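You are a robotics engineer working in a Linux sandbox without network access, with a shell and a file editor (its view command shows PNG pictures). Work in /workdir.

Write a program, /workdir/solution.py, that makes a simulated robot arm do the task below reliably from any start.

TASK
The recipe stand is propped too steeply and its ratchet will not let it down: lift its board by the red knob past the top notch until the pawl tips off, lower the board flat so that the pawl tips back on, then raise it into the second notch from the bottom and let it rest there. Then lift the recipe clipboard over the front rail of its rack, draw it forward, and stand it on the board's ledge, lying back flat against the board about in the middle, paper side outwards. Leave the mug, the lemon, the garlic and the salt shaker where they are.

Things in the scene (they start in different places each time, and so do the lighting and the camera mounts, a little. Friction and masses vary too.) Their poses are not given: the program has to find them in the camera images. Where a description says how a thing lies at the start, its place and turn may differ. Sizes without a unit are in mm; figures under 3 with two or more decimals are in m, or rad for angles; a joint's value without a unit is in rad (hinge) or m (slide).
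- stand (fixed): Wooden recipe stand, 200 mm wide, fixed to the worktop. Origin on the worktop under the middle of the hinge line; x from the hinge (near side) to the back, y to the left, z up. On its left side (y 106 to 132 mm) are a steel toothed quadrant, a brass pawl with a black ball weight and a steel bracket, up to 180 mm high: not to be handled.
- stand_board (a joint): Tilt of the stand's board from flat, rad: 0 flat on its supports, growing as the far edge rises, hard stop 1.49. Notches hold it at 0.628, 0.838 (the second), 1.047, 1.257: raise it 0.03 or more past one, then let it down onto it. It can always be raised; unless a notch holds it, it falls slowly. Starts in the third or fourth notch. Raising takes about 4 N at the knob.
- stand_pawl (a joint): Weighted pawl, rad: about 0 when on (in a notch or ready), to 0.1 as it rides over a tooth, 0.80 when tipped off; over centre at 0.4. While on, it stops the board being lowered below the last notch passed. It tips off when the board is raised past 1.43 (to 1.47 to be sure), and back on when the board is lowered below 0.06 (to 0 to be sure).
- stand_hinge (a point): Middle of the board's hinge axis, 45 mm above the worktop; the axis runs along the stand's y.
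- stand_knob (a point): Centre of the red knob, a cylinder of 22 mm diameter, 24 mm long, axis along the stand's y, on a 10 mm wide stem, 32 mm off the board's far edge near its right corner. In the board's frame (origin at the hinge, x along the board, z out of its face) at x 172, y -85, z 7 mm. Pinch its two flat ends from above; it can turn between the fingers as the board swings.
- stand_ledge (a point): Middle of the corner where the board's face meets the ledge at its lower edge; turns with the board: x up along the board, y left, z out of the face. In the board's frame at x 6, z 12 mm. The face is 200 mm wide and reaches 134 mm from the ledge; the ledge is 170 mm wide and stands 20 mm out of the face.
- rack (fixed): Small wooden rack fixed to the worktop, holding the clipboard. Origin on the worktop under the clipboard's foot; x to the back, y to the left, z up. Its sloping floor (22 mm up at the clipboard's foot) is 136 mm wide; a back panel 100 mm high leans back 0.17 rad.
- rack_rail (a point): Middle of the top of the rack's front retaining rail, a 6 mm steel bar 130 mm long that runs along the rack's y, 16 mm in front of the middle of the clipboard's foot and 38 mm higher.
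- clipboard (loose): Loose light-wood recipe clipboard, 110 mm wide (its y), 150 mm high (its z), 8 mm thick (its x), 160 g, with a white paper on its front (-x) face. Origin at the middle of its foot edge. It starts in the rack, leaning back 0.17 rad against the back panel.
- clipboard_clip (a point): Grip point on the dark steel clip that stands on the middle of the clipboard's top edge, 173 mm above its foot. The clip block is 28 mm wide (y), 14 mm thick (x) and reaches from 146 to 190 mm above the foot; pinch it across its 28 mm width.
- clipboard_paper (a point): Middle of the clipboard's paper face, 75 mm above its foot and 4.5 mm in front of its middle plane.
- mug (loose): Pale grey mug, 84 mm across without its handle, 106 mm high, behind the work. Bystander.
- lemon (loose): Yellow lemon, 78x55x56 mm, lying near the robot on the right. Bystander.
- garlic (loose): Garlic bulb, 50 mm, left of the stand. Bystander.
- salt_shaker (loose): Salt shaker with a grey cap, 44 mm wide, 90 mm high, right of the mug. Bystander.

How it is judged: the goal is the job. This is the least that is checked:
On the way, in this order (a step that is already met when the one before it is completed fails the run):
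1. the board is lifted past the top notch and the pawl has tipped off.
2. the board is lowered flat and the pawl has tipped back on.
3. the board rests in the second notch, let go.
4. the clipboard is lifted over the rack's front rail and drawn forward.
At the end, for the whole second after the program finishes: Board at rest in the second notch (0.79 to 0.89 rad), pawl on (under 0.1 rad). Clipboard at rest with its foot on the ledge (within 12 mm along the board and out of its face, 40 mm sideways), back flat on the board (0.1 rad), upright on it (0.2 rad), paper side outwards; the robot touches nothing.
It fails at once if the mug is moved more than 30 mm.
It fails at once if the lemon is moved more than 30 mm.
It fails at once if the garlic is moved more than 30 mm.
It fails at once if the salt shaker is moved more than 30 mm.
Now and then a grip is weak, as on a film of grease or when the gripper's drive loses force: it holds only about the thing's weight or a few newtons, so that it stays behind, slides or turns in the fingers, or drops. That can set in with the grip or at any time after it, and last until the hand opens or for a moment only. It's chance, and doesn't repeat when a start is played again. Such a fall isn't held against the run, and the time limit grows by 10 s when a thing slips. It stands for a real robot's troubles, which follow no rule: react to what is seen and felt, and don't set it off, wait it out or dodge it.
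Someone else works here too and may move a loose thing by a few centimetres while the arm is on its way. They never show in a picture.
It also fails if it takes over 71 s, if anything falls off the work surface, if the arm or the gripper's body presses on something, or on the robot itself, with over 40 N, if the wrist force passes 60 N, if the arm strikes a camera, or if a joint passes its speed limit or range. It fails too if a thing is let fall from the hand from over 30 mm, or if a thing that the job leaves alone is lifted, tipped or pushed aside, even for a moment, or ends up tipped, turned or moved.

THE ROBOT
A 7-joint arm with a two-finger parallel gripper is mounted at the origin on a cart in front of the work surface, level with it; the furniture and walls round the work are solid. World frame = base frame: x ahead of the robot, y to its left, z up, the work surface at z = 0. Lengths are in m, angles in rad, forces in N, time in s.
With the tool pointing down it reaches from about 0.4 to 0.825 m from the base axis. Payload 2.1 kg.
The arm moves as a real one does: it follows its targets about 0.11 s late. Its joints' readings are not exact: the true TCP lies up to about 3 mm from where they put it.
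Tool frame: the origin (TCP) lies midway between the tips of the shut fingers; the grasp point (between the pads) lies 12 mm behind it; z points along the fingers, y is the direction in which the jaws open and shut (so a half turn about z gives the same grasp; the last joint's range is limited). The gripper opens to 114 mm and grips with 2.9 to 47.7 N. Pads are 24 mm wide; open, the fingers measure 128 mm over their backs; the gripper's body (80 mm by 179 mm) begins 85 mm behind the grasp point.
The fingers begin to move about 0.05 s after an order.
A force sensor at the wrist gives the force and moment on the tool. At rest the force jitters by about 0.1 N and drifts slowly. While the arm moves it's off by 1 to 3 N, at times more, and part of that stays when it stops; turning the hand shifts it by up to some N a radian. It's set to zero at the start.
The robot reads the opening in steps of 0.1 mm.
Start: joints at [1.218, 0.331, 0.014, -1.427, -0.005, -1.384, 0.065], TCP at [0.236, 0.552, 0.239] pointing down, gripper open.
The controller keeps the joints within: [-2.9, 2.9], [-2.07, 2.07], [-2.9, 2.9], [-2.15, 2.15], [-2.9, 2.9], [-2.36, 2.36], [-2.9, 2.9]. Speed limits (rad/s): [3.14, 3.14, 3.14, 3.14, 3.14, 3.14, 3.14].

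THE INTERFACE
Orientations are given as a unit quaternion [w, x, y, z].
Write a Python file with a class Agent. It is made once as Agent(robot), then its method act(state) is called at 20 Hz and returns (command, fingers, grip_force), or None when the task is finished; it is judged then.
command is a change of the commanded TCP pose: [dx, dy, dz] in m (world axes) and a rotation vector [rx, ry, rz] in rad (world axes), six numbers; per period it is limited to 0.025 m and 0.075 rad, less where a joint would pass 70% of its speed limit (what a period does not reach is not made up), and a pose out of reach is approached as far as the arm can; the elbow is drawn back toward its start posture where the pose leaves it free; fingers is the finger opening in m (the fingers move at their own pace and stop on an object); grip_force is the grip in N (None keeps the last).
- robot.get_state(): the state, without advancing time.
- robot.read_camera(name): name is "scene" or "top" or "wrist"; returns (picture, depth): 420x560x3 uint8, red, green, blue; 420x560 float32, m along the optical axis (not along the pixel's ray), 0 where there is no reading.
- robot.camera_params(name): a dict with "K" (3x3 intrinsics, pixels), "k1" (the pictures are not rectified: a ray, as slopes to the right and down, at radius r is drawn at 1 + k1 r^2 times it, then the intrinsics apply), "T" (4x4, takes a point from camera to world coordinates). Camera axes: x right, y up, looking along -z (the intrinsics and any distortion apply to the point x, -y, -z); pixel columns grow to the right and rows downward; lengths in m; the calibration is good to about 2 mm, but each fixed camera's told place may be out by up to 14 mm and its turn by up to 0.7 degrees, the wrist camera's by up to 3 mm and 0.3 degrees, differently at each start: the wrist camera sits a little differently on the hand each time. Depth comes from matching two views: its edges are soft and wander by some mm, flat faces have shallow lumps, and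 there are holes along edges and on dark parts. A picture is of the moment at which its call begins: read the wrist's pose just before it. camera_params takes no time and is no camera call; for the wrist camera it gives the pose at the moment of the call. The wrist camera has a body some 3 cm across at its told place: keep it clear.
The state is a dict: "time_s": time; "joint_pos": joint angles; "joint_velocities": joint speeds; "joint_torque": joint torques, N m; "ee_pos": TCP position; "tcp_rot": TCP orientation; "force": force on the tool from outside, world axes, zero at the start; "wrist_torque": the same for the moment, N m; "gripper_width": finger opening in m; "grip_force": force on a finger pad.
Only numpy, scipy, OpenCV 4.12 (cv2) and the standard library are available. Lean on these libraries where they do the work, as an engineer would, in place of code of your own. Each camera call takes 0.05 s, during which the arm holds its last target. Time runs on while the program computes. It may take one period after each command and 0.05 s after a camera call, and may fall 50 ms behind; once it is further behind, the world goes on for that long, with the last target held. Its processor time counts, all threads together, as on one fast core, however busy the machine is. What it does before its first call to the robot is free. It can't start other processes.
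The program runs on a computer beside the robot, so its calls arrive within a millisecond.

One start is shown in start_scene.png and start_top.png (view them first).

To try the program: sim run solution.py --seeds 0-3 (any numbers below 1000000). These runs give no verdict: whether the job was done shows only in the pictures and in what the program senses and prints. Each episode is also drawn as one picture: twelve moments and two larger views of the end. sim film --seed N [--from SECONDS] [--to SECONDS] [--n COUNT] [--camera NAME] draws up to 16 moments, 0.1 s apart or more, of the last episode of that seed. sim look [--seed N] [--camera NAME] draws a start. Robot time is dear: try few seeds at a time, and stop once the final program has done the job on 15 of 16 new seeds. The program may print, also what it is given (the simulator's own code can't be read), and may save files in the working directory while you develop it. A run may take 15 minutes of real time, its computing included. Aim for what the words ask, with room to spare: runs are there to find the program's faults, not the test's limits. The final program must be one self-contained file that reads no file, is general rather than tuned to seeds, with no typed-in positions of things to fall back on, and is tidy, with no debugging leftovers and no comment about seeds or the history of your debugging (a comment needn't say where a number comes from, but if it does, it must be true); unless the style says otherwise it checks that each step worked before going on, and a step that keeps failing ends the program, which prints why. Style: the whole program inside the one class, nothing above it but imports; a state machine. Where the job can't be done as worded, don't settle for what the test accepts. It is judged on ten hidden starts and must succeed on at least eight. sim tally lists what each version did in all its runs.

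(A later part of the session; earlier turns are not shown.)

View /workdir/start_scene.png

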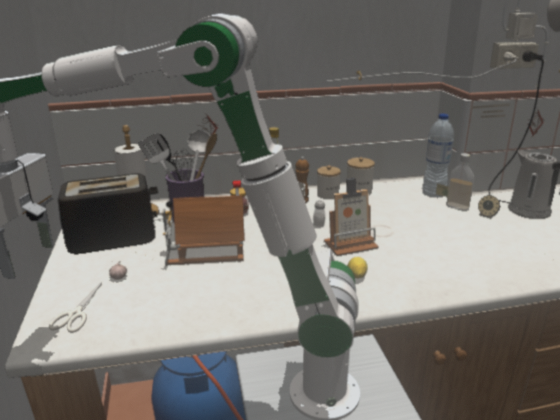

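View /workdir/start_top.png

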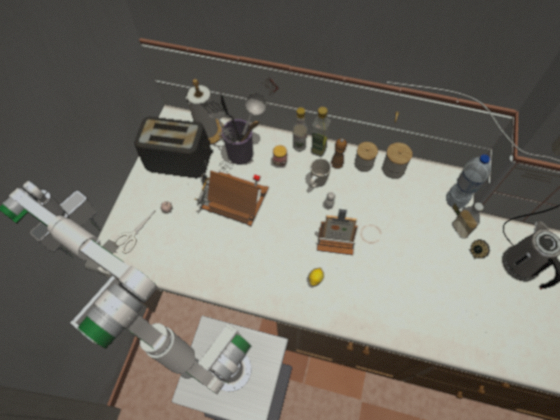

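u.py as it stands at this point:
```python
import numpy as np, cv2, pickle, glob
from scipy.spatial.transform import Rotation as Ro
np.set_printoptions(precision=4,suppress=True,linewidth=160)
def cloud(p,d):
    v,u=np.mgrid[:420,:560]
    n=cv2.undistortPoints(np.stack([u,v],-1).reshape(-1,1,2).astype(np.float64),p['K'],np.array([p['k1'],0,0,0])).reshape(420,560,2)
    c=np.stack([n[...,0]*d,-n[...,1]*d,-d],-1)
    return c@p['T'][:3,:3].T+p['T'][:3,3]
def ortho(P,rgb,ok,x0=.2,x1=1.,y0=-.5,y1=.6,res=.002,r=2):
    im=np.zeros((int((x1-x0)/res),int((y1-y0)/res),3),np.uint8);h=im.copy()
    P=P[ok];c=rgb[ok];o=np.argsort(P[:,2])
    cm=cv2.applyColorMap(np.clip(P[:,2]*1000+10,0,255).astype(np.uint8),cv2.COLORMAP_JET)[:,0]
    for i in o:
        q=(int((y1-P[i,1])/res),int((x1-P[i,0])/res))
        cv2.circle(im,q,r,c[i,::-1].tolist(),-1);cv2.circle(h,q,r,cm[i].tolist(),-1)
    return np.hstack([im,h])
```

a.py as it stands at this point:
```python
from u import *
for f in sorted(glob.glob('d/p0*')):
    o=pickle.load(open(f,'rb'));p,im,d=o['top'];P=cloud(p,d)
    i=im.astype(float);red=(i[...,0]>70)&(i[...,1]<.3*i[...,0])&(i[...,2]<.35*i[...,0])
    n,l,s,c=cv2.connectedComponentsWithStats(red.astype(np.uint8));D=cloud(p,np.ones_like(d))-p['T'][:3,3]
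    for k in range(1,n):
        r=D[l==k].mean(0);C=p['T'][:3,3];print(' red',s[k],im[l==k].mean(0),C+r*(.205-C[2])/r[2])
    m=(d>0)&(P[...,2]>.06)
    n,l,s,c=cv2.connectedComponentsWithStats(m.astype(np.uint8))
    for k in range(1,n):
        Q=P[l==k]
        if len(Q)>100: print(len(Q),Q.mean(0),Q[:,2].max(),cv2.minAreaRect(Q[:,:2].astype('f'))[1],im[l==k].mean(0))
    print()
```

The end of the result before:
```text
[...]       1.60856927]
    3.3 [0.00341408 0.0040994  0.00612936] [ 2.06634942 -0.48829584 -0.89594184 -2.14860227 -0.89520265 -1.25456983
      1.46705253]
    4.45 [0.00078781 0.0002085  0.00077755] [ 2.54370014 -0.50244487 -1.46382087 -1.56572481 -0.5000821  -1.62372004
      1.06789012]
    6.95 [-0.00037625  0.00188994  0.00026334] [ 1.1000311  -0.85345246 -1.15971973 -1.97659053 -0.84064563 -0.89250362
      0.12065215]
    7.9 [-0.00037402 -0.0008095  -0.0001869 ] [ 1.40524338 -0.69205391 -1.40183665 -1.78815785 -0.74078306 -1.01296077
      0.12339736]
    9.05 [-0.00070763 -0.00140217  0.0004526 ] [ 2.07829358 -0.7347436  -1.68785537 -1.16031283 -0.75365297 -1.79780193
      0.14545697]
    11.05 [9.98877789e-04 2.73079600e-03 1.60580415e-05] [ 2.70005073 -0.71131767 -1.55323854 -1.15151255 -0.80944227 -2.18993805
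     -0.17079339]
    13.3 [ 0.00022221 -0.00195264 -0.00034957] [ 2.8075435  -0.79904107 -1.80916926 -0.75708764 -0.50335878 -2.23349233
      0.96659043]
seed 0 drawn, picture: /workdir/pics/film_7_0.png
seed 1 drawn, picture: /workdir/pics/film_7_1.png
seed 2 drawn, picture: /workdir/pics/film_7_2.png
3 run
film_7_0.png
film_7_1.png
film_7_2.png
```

```bash
cd /workdir; cat > a.py <<'E'
from u import *
for j,f in enumerate(sorted(glob.glob('d/p1*'))):
    log,ims=pickle.load(open(f,'rb'));M=[]
    for c,st,(p,im,d) in ims[1:7]:
        P=cloud(p,d);h=cv2.applyColorMap(np.clip(P[...,2]*1000+10,0,255).astype(np.uint8),cv2.COLORMAP_JET);h[d==0]=0
        M.append(np.vstack([im[...,::-1],h]))
    cv2.imwrite('a%d.png'%j,np.vstack([np.hstack(M[:3]),np.hstack(M[3:])]))
# kinematics: product of exponentials
from scipy.optimize import least_squares
L=sum([pickle.load(open(f,'rb'))[0][::4] for f in glob.glob('d/p1*')],[])
Q=np.array([s['joint_pos'] for s in L]);X=np.array([s['ee_pos'] for s in L]);RR=Ro.from_quat(np.roll([s['tcp_rot'] for s in L],-1,1))
import itertools
best=[]
for sg in itertools.product([1,-1],repeat=6):
    R=Ro.identity(len(Q));Rs=[R]
    for k,g in enumerate((1,)+sg):
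        R=R*Ro.from_euler('zy'[k%2],(g*Q[:,k])[:,None]);Rs.append(R)
    E=R.inv()*RR;best.append(((E*E.mean().inv()).magnitude().mean(),sg,E.mean().as_rotvec(),Rs))
best.sort(key=lambda b:b[0]);print([b[:3] for b in best[:2]])
Rs=best[0][3];A=np.concatenate([r.as_matrix() for r in Rs],2).reshape(-1,24);x=np.linalg.lstsq(A,X.ravel(),rcond=1e-6)[0];print(x.reshape(8,3),np.abs(A@x-X.ravel()).max())
E
python3 a.py
```

View /workdir/a0.png

View /workdir/pics/film_7_1.png

```text
[(np.float64(3.4886437044768085e-16), (1, 1, -1, 1, -1, 1), array([-0.    ,  0.    ,  3.1416])), (np.float64(0.5462126900017129), (-1, 1, 1, 1, -1, -1), array([3.0421, 0.0872, 0.3265]))]
[[-0.     -0.      0.1068]
 [ 0.      0.0332  0.1068]
 [-0.      0.0332  0.2375]
 [ 0.     -0.0337  0.2375]
 [-0.     -0.0337  0.2258]
 [-0.     -0.018   0.2258]
 [ 0.     -0.018   0.1701]
 [-0.     -0.      0.1701]] 9.71445146547012e-16
```

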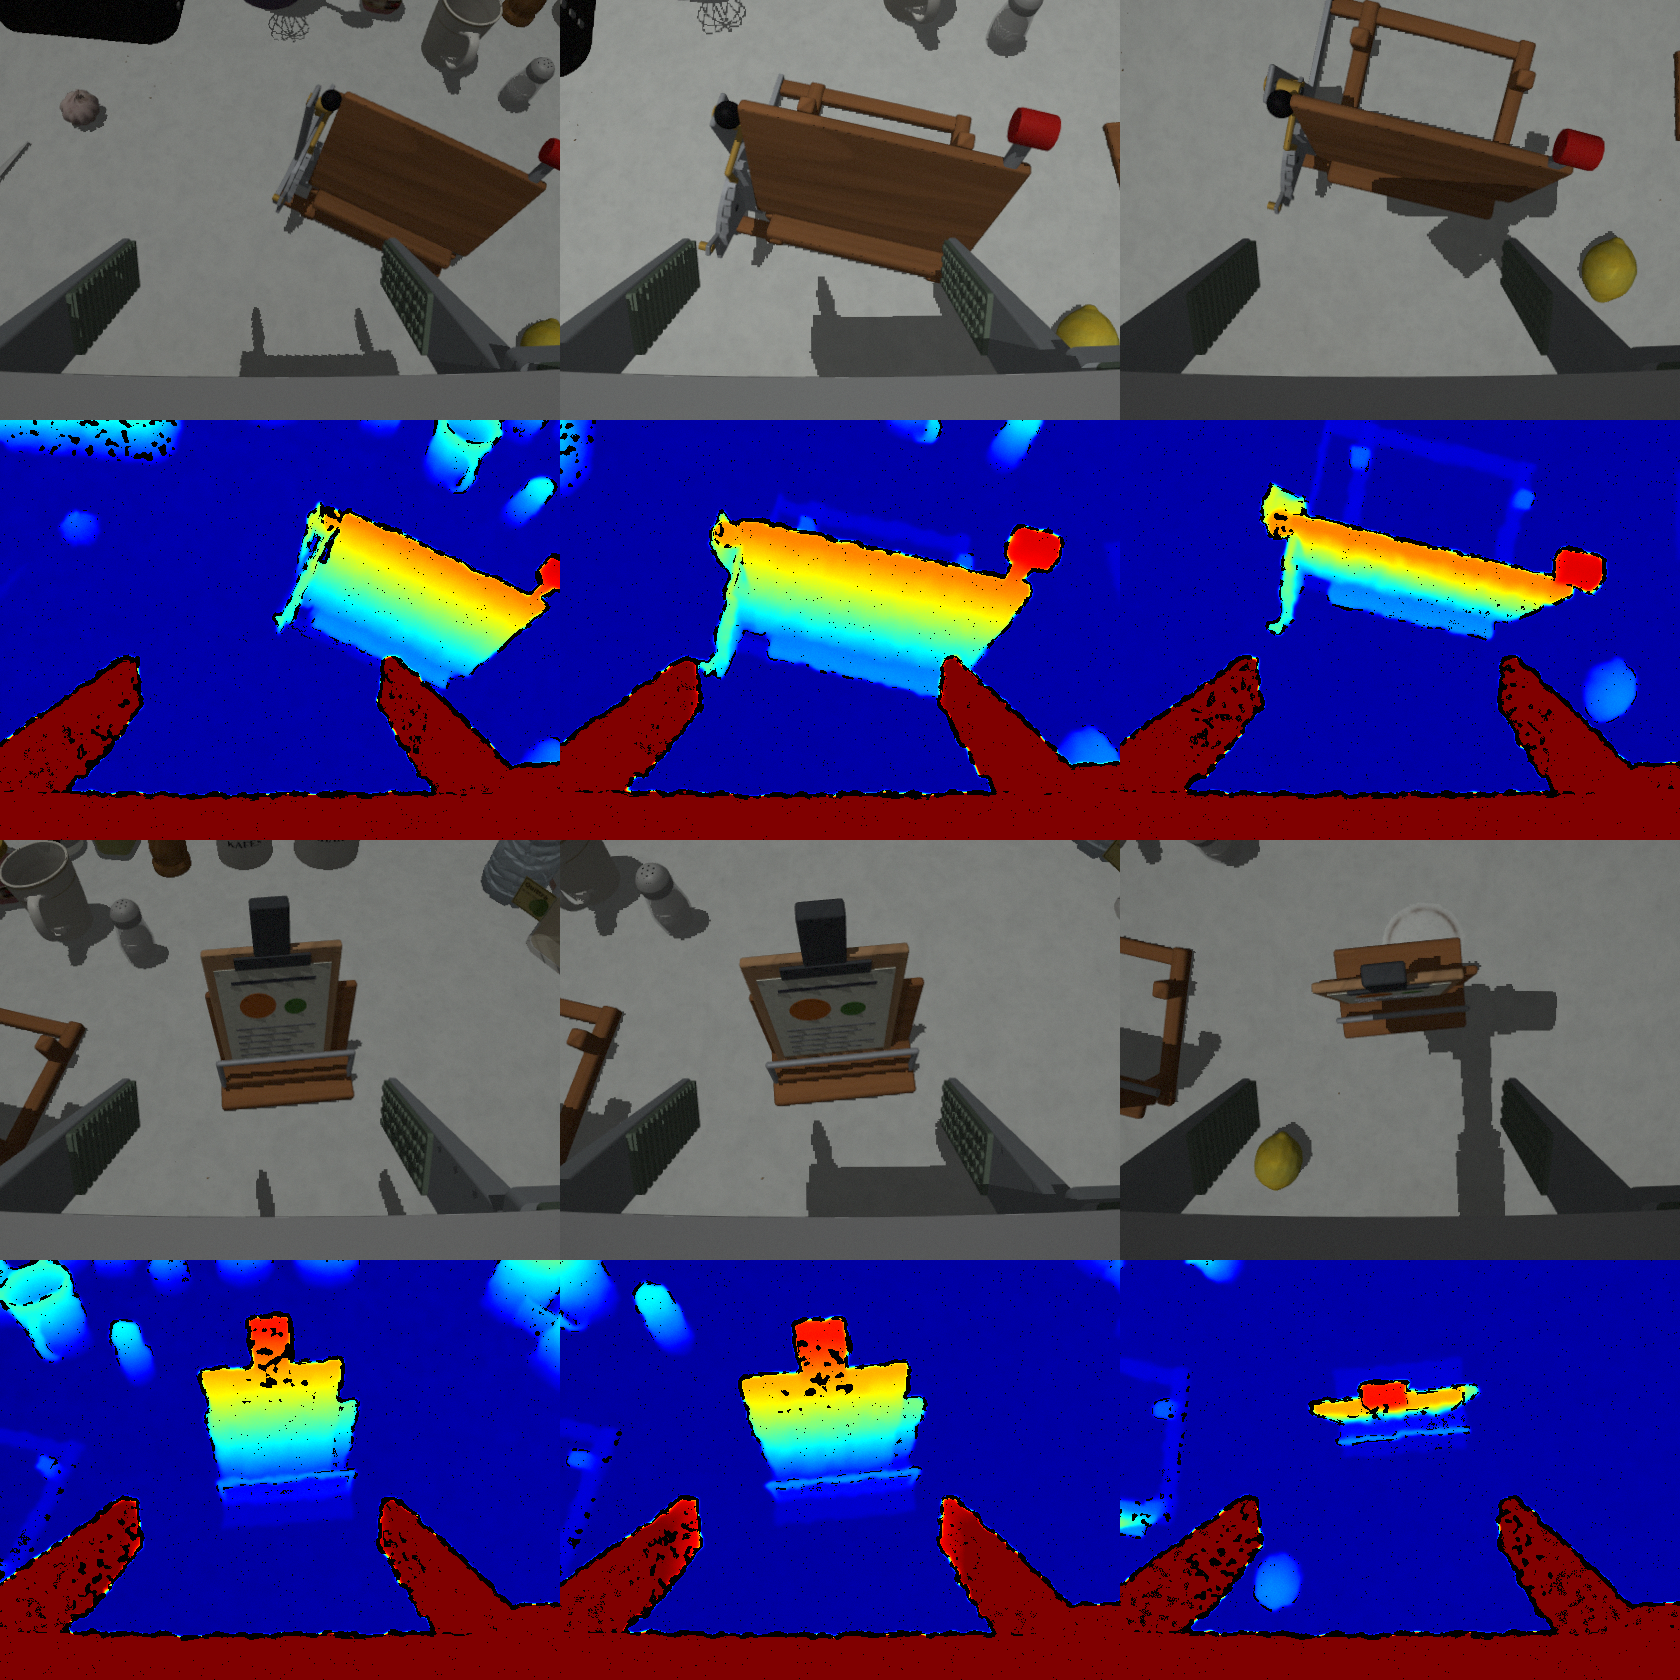

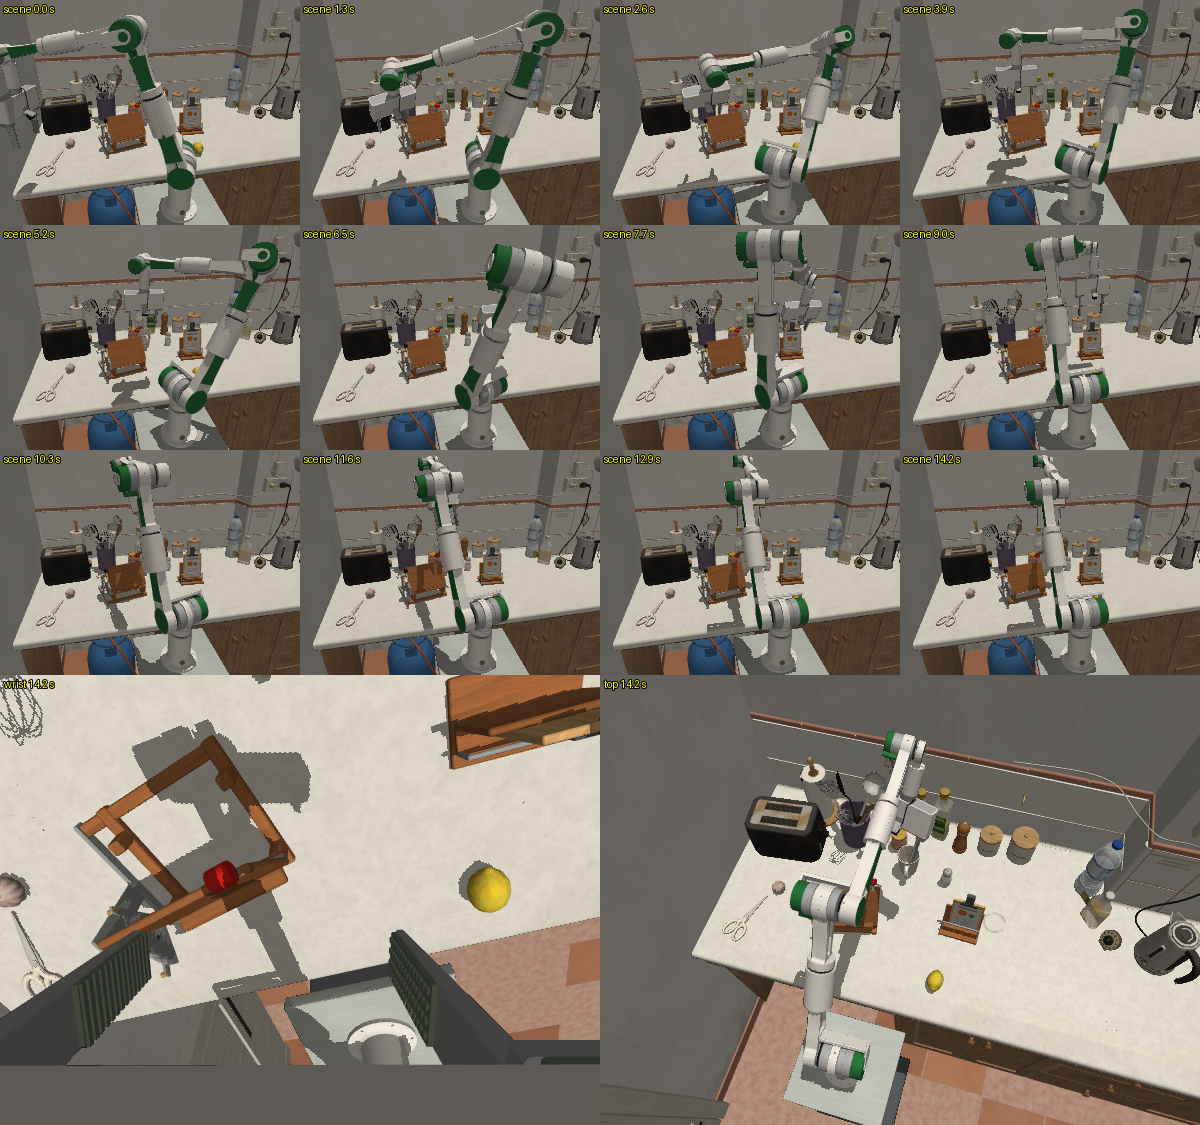

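```bash
cd /workdir; cat > a.py <<'E'
from u import *
M=[]
for j,f in enumerate(sorted(glob.glob('d/p1*'))):
    log,ims=pickle.load(open(f,'rb'));row=[]
    for k in (5,6):
        c,st,(p,im,d)=ims[k];P=cloud(p,d);tb=(d>0)&(abs(P[...,2])<.008);w=np.median(im[tb],0)
        Q=P[tb];print(w,np.linalg.lstsq(np.c_[Q[:,:2]-Q[:,:2].mean(0),np.ones(len(Q))],Q[:,2],rcond=None)[0],Q[:,2].std())
        i=cv2.blur(im.astype('f'),(3,3))/w;gr=i[...,1]/i[...,0]
        h=cv2.applyColorMap(np.clip((gr-.4)/.8*255,0,255).astype(np.uint8),cv2.COLORMAP_JET)
        row+=[np.clip(im[...,::-1]/w[::-1]*220,0,255).astype(np.uint8)[30:290,160:390],h[30:290,160:390]]
    M.append(np.hstack(row))
    for k in (0,7,8):
        c,st,(p,im,d)=ims[k];P=cloud(p,d)[d>0];Q=P[(P[:,0]>.68)&(abs(P[:,1]-.15)<.2)]
        print(c,[(z,np.round(np.sort(Q[abs(Q[:,2]-z)<.025,0])[3],3)) for z in (.15,.2,.25,.3,.35,.4)])
cv2.imwrite('a.png',cv2.resize(np.vstack(M),None,fx=2,fy=2,interpolation=cv2.INTER_NEAREST))
log,ims=pickle.load(open(sorted(glob.glob('d/p1*'))[0],'rb'))
c,st,(p,im,d)=ims[5];P=cloud(p,d)
for u in (260,320):
  for v in range(56,270,5):print(u,v,im[v,u],P[v,u])
E
python3 a.py
```

View /workdir/a.png

```text
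[124. 126. 123.] [-0.0013 -0.0016 -0.0006] 0.0013202863094248067
[117. 120. 116.] [-0.0011  0.0015  0.0005] 0.0011831750056022574
top [(0.15, np.float64(0.711)), (0.2, np.float64(0.834)), (0.25, np.float64(0.875)), (0.3, np.float64(1.02)), (0.35, np.float64(1.017)), (0.4, np.float64(1.025))]
top [(0.15, np.float64(0.802)), (0.2, np.float64(0.851)), (0.25, np.float64(0.885)), (0.3, np.float64(1.014)), (0.35, np.float64(1.016)), (0.4, np.float64(1.018))]
scene [(0.15, np.float64(0.682)), (0.2, np.float64(0.694)), (0.25, np.float64(0.808)), (0.3, np.float64(0.811)), (0.35, np.float64(0.991)), (0.4, np.float64(0.994))]
[141. 137. 129.] [-0.0039 -0.0032 -0.003 ] 0.0019814501301853946
[133. 130. 122.] [-0.0032 -0.0008 -0.0016] 0.0015389049388373297
top [(0.15, np.float64(0.776)), (0.2, np.float64(0.819)), (0.25, np.float64(0.837)), (0.3, np.float64(0.989)), (0.35, np.float64(0.991)), (0.4, np.float64(0.994))]
top [(0.15, np.float64(0.772)), (0.2, np.float64(0.783)), (0.25, np.float64(0.827)), (0.3, np.float64(0.991)), (0.35, np.float64(0.991)), (0.4, np.float64(0.999))]
scene [(0.15, np.float64(0.718)), (0.2, np.float64(0.853)), (0.25, np.float64(0.812)), (0.3, np.float64(0.813)), (0.35, np.float64(0.89)), (0.4, np.float64(0.761))]
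[133. 133. 128.] [-0.0001 -0.0057 -0.0042] 0.002130090707399219
[123. 123. 118.] [ 0.0006 -0.0052 -0.0036] 0.00204546163141444
top [(0.15, np.float64(0.713)), (0.2, np.float64(0.744)), (0.25, np.float64(0.843)), (0.3, np.float64(0.888)), (0.35, np.float64(1.012)), (0.4, np.float64(1.011))]
top [(0.15, np.float64(0.712)), (0.2, np.float64(0.715)), (0.25, np.float64(0.846)), (0.3, np.float64(0.89)), (0.35, np.float64(1.007)), (0.4, np.float64(1.013))]
scene [(0.15, np.float64(0.776)), (0.2, np.float64(0.841)), (0.25, np.float64(0.808)), (0.3, np.float64(0.813)), (0.35, np.float64(0.987)), (0.4, np.float64(0.992))]
260 56 [126 130 126] [ 0.461  -0.3483  0.4003]
260 61 [39 39 44] [ 0.461  -0.3483  0.4003]
260 66 [39 44 40] [ 0.5958 -0.3353  0.2077]
260 71 [37 41 40] [ 0.5925 -0.3353  0.2079]
260 76 [35 41 42] [ 0.5888 -0.3354  0.2086]
260 81 [13 16 15] [ 0.5879 -0.3353  0.2051]
260 86 [20 23 23] [ 0.5868 -0.3351  0.2018]
260 91 [21 20 22] [ 0.5853 -0.335   0.1991]
260 96 [15 13 18] [ 0.5848 -0.3347  0.1945]
260 101 [18 18 18] [ 0.5841 -0.3345  0.1902]
260 106 [12 14 15] [ 0.5834 -0.3342  0.1856]
260 111 [20 24 21] [ 0.5833 -0.3339  0.1797]
260 116 [23 26 24] [ 0.461  -0.3483  0.4003]
260 121 [25 23 24] [ 0.461  -0.3483  0.4003]
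260 126 [37 40 40] [ 0.5807 -0.3331  0.1651]
260 131 [22 28 27] [ 0.5794 -0.3329  0.1604]
260 136 [27 30 29] [ 0.461  -0.3483  0.4003]
260 141 [59 58 52] [ 0.5791 -0.3321  0.1458]
260 146 [27 30 29] [ 0.5781 -0.3317  0.1396]
260 151 [71 72 66] [ 0.5775 -0.3313  0.1323]
260 156 [69 69 64] [ 0.5769 -0.3309  0.1245]
260 161 [57 28  1] [ 0.5749 -0.3307  0.1197]
260 166 [63 37 14] [ 0.5728 -0.3304  0.1151]
260 171 [60 31  9] [ 0.5714 -0.3301  0.1081]
260 176 [60 27  1] [ 0.5703 -0.3296  0.0998]
260 181 [68 69 63] [ 0.569  -0.3292  0.0917]
260 186 [70 72 68] [ 0.5673 -0.3287  0.0839]
260 191 [71 72 65] [ 0.5665 -0.3281  0.073 ]
260 196 [62 62 57] [ 0.5646 -0.3277  0.0648]
260 201 [64 65 59] [ 0.562  -0.3274  0.0583]
260 206 [63 65 58] [ 0.56   -0.3269  0.0492]
260 211 [60 62 57] [ 0.558  -0.3263  0.0392]
260 216 [68 50 39] [ 0.555  -0.326   0.0325]
260 221 [92 95 97] [ 0.5455 -0.3272  0.0517]
260 226 [65 42 22] [ 0.5475 -0.3256  0.0232]
260 231 [37 19  8] [ 0.5425 -0.3257  0.0237]
260 236 [66 43 28] [ 0.5387 -0.3254  0.0186]
260 241 [102  69  44] [ 0.5355 -0.325   0.0098]
260 246 [100  67  37] [ 0.5306 -0.325   0.0094]
260 251 [96 65 38] [ 0.5255 -0.3251  0.0103]
260 256 [94 62 36] [ 0.5207 -0.3252  0.0099]
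260 261 [49 32 20] [ 0.5171 -0.3247  0.0006]
260 266 [124 127 123] [ 0.5124 -0.3247 -0.0008]
320 56 [124 127 123] [ 0.7554 -0.3908 -0.0009]
320 61 [126 127 124] [ 0.7488 -0.3906 -0.0012]
320 66 [124 126 123] [ 0.7419 -0.3904 -0.0011]
320 71 [121 124 119] [ 0.7354 -0.3903 -0.0015]
320 76 [124 126 122] [ 0.7275 -0.3899  0.0004]
320 81 [128 128 125] [ 0.7221 -0.3899 -0.0015]
320 86 [129 132 127] [ 0.715  -0.3896 -0.0005]
320 91 [127 129 125] [ 0.7076 -0.3892  0.0009]
320 96 [130 132 129] [ 0.7019 -0.3892 -0.0003]
320 101 [127 127 125] [ 0.6953 -0.3889  0.0003]
320 106 [98 76 53] [ 0.461  -0.3483  0.4003]
320 111 [102  79  56] [ 0.5889 -0.3715  0.1696]
320 116 [52 42 29] [ 0.5872 -0.3717  0.1661]
320 121 [49 35 24] [ 0.5863 -0.3722  0.161 ]
320 126 [54 41 29] [ 0.5854 -0.3726  0.1557]
320 131 [60 62 57] [ 0.5847 -0.3731  0.1497]
320 136 [70 70 64] [ 0.5828 -0.3734  0.1457]
320 141 [66 68 62] [ 0.5819 -0.3738  0.1396]
320 146 [71 72 66] [ 0.461  -0.3483  0.4003]
320 151 [72 72 66] [ 0.5797 -0.3748  0.1272]
320 156 [67 67 62] [ 0.5781 -0.3753  0.1215]
320 161 [67 70 61] [ 0.5777 -0.376   0.1128]
320 166 [68 68 61] [ 0.5762 -0.3765  0.1061]
320 171 [67 69 61] [ 0.5741 -0.3769  0.1007]
320 176 [70 72 66] [ 0.574  -0.3779  0.0894]
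320 181 [70 71 64] [ 0.5731 -0.3787  0.0796]
320 186 [70 70 63] [ 0.5713 -0.3793  0.0718]
320 191 [68 67 61] [ 0.5691 -0.3799  0.0648]
320 196 [69 69 64] [ 0.5673 -0.3806  0.0559]
320 201 [68 69 65] [ 0.5657 -0.3815  0.0454]
320 206 [67 68 60] [ 0.5639 -0.3823  0.0348]
320 211 [78 76 72] [ 0.461  -0.3483  0.4003]
320 216 [77 77 80] [ 0.5496 -0.3804  0.0532]
320 221 [36 26 13] [ 0.5515 -0.3827  0.0264]
320 226 [83 53 25] [ 0.5472 -0.3828  0.0239]
320 231 [41 25  7] [ 0.5427 -0.3829  0.0221]
320 236 [93 60 32] [ 0.5403 -0.3838  0.0101]
320 241 [99 63 38] [ 0.5355 -0.3838  0.0088]
320 246 [94 59 34] [ 0.5305 -0.3836  0.0095]
320 251 [96 64 39] [ 0.5256 -0.3836  0.009 ]
320 256 [ 99 100  95] [ 0.522  -0.3842  0.0002]
320 261 [124 127 123] [ 0.5171 -0.3841  0.0001]
320 266 [124 127 123] [ 0.5121 -0.384  -0.0001]
```

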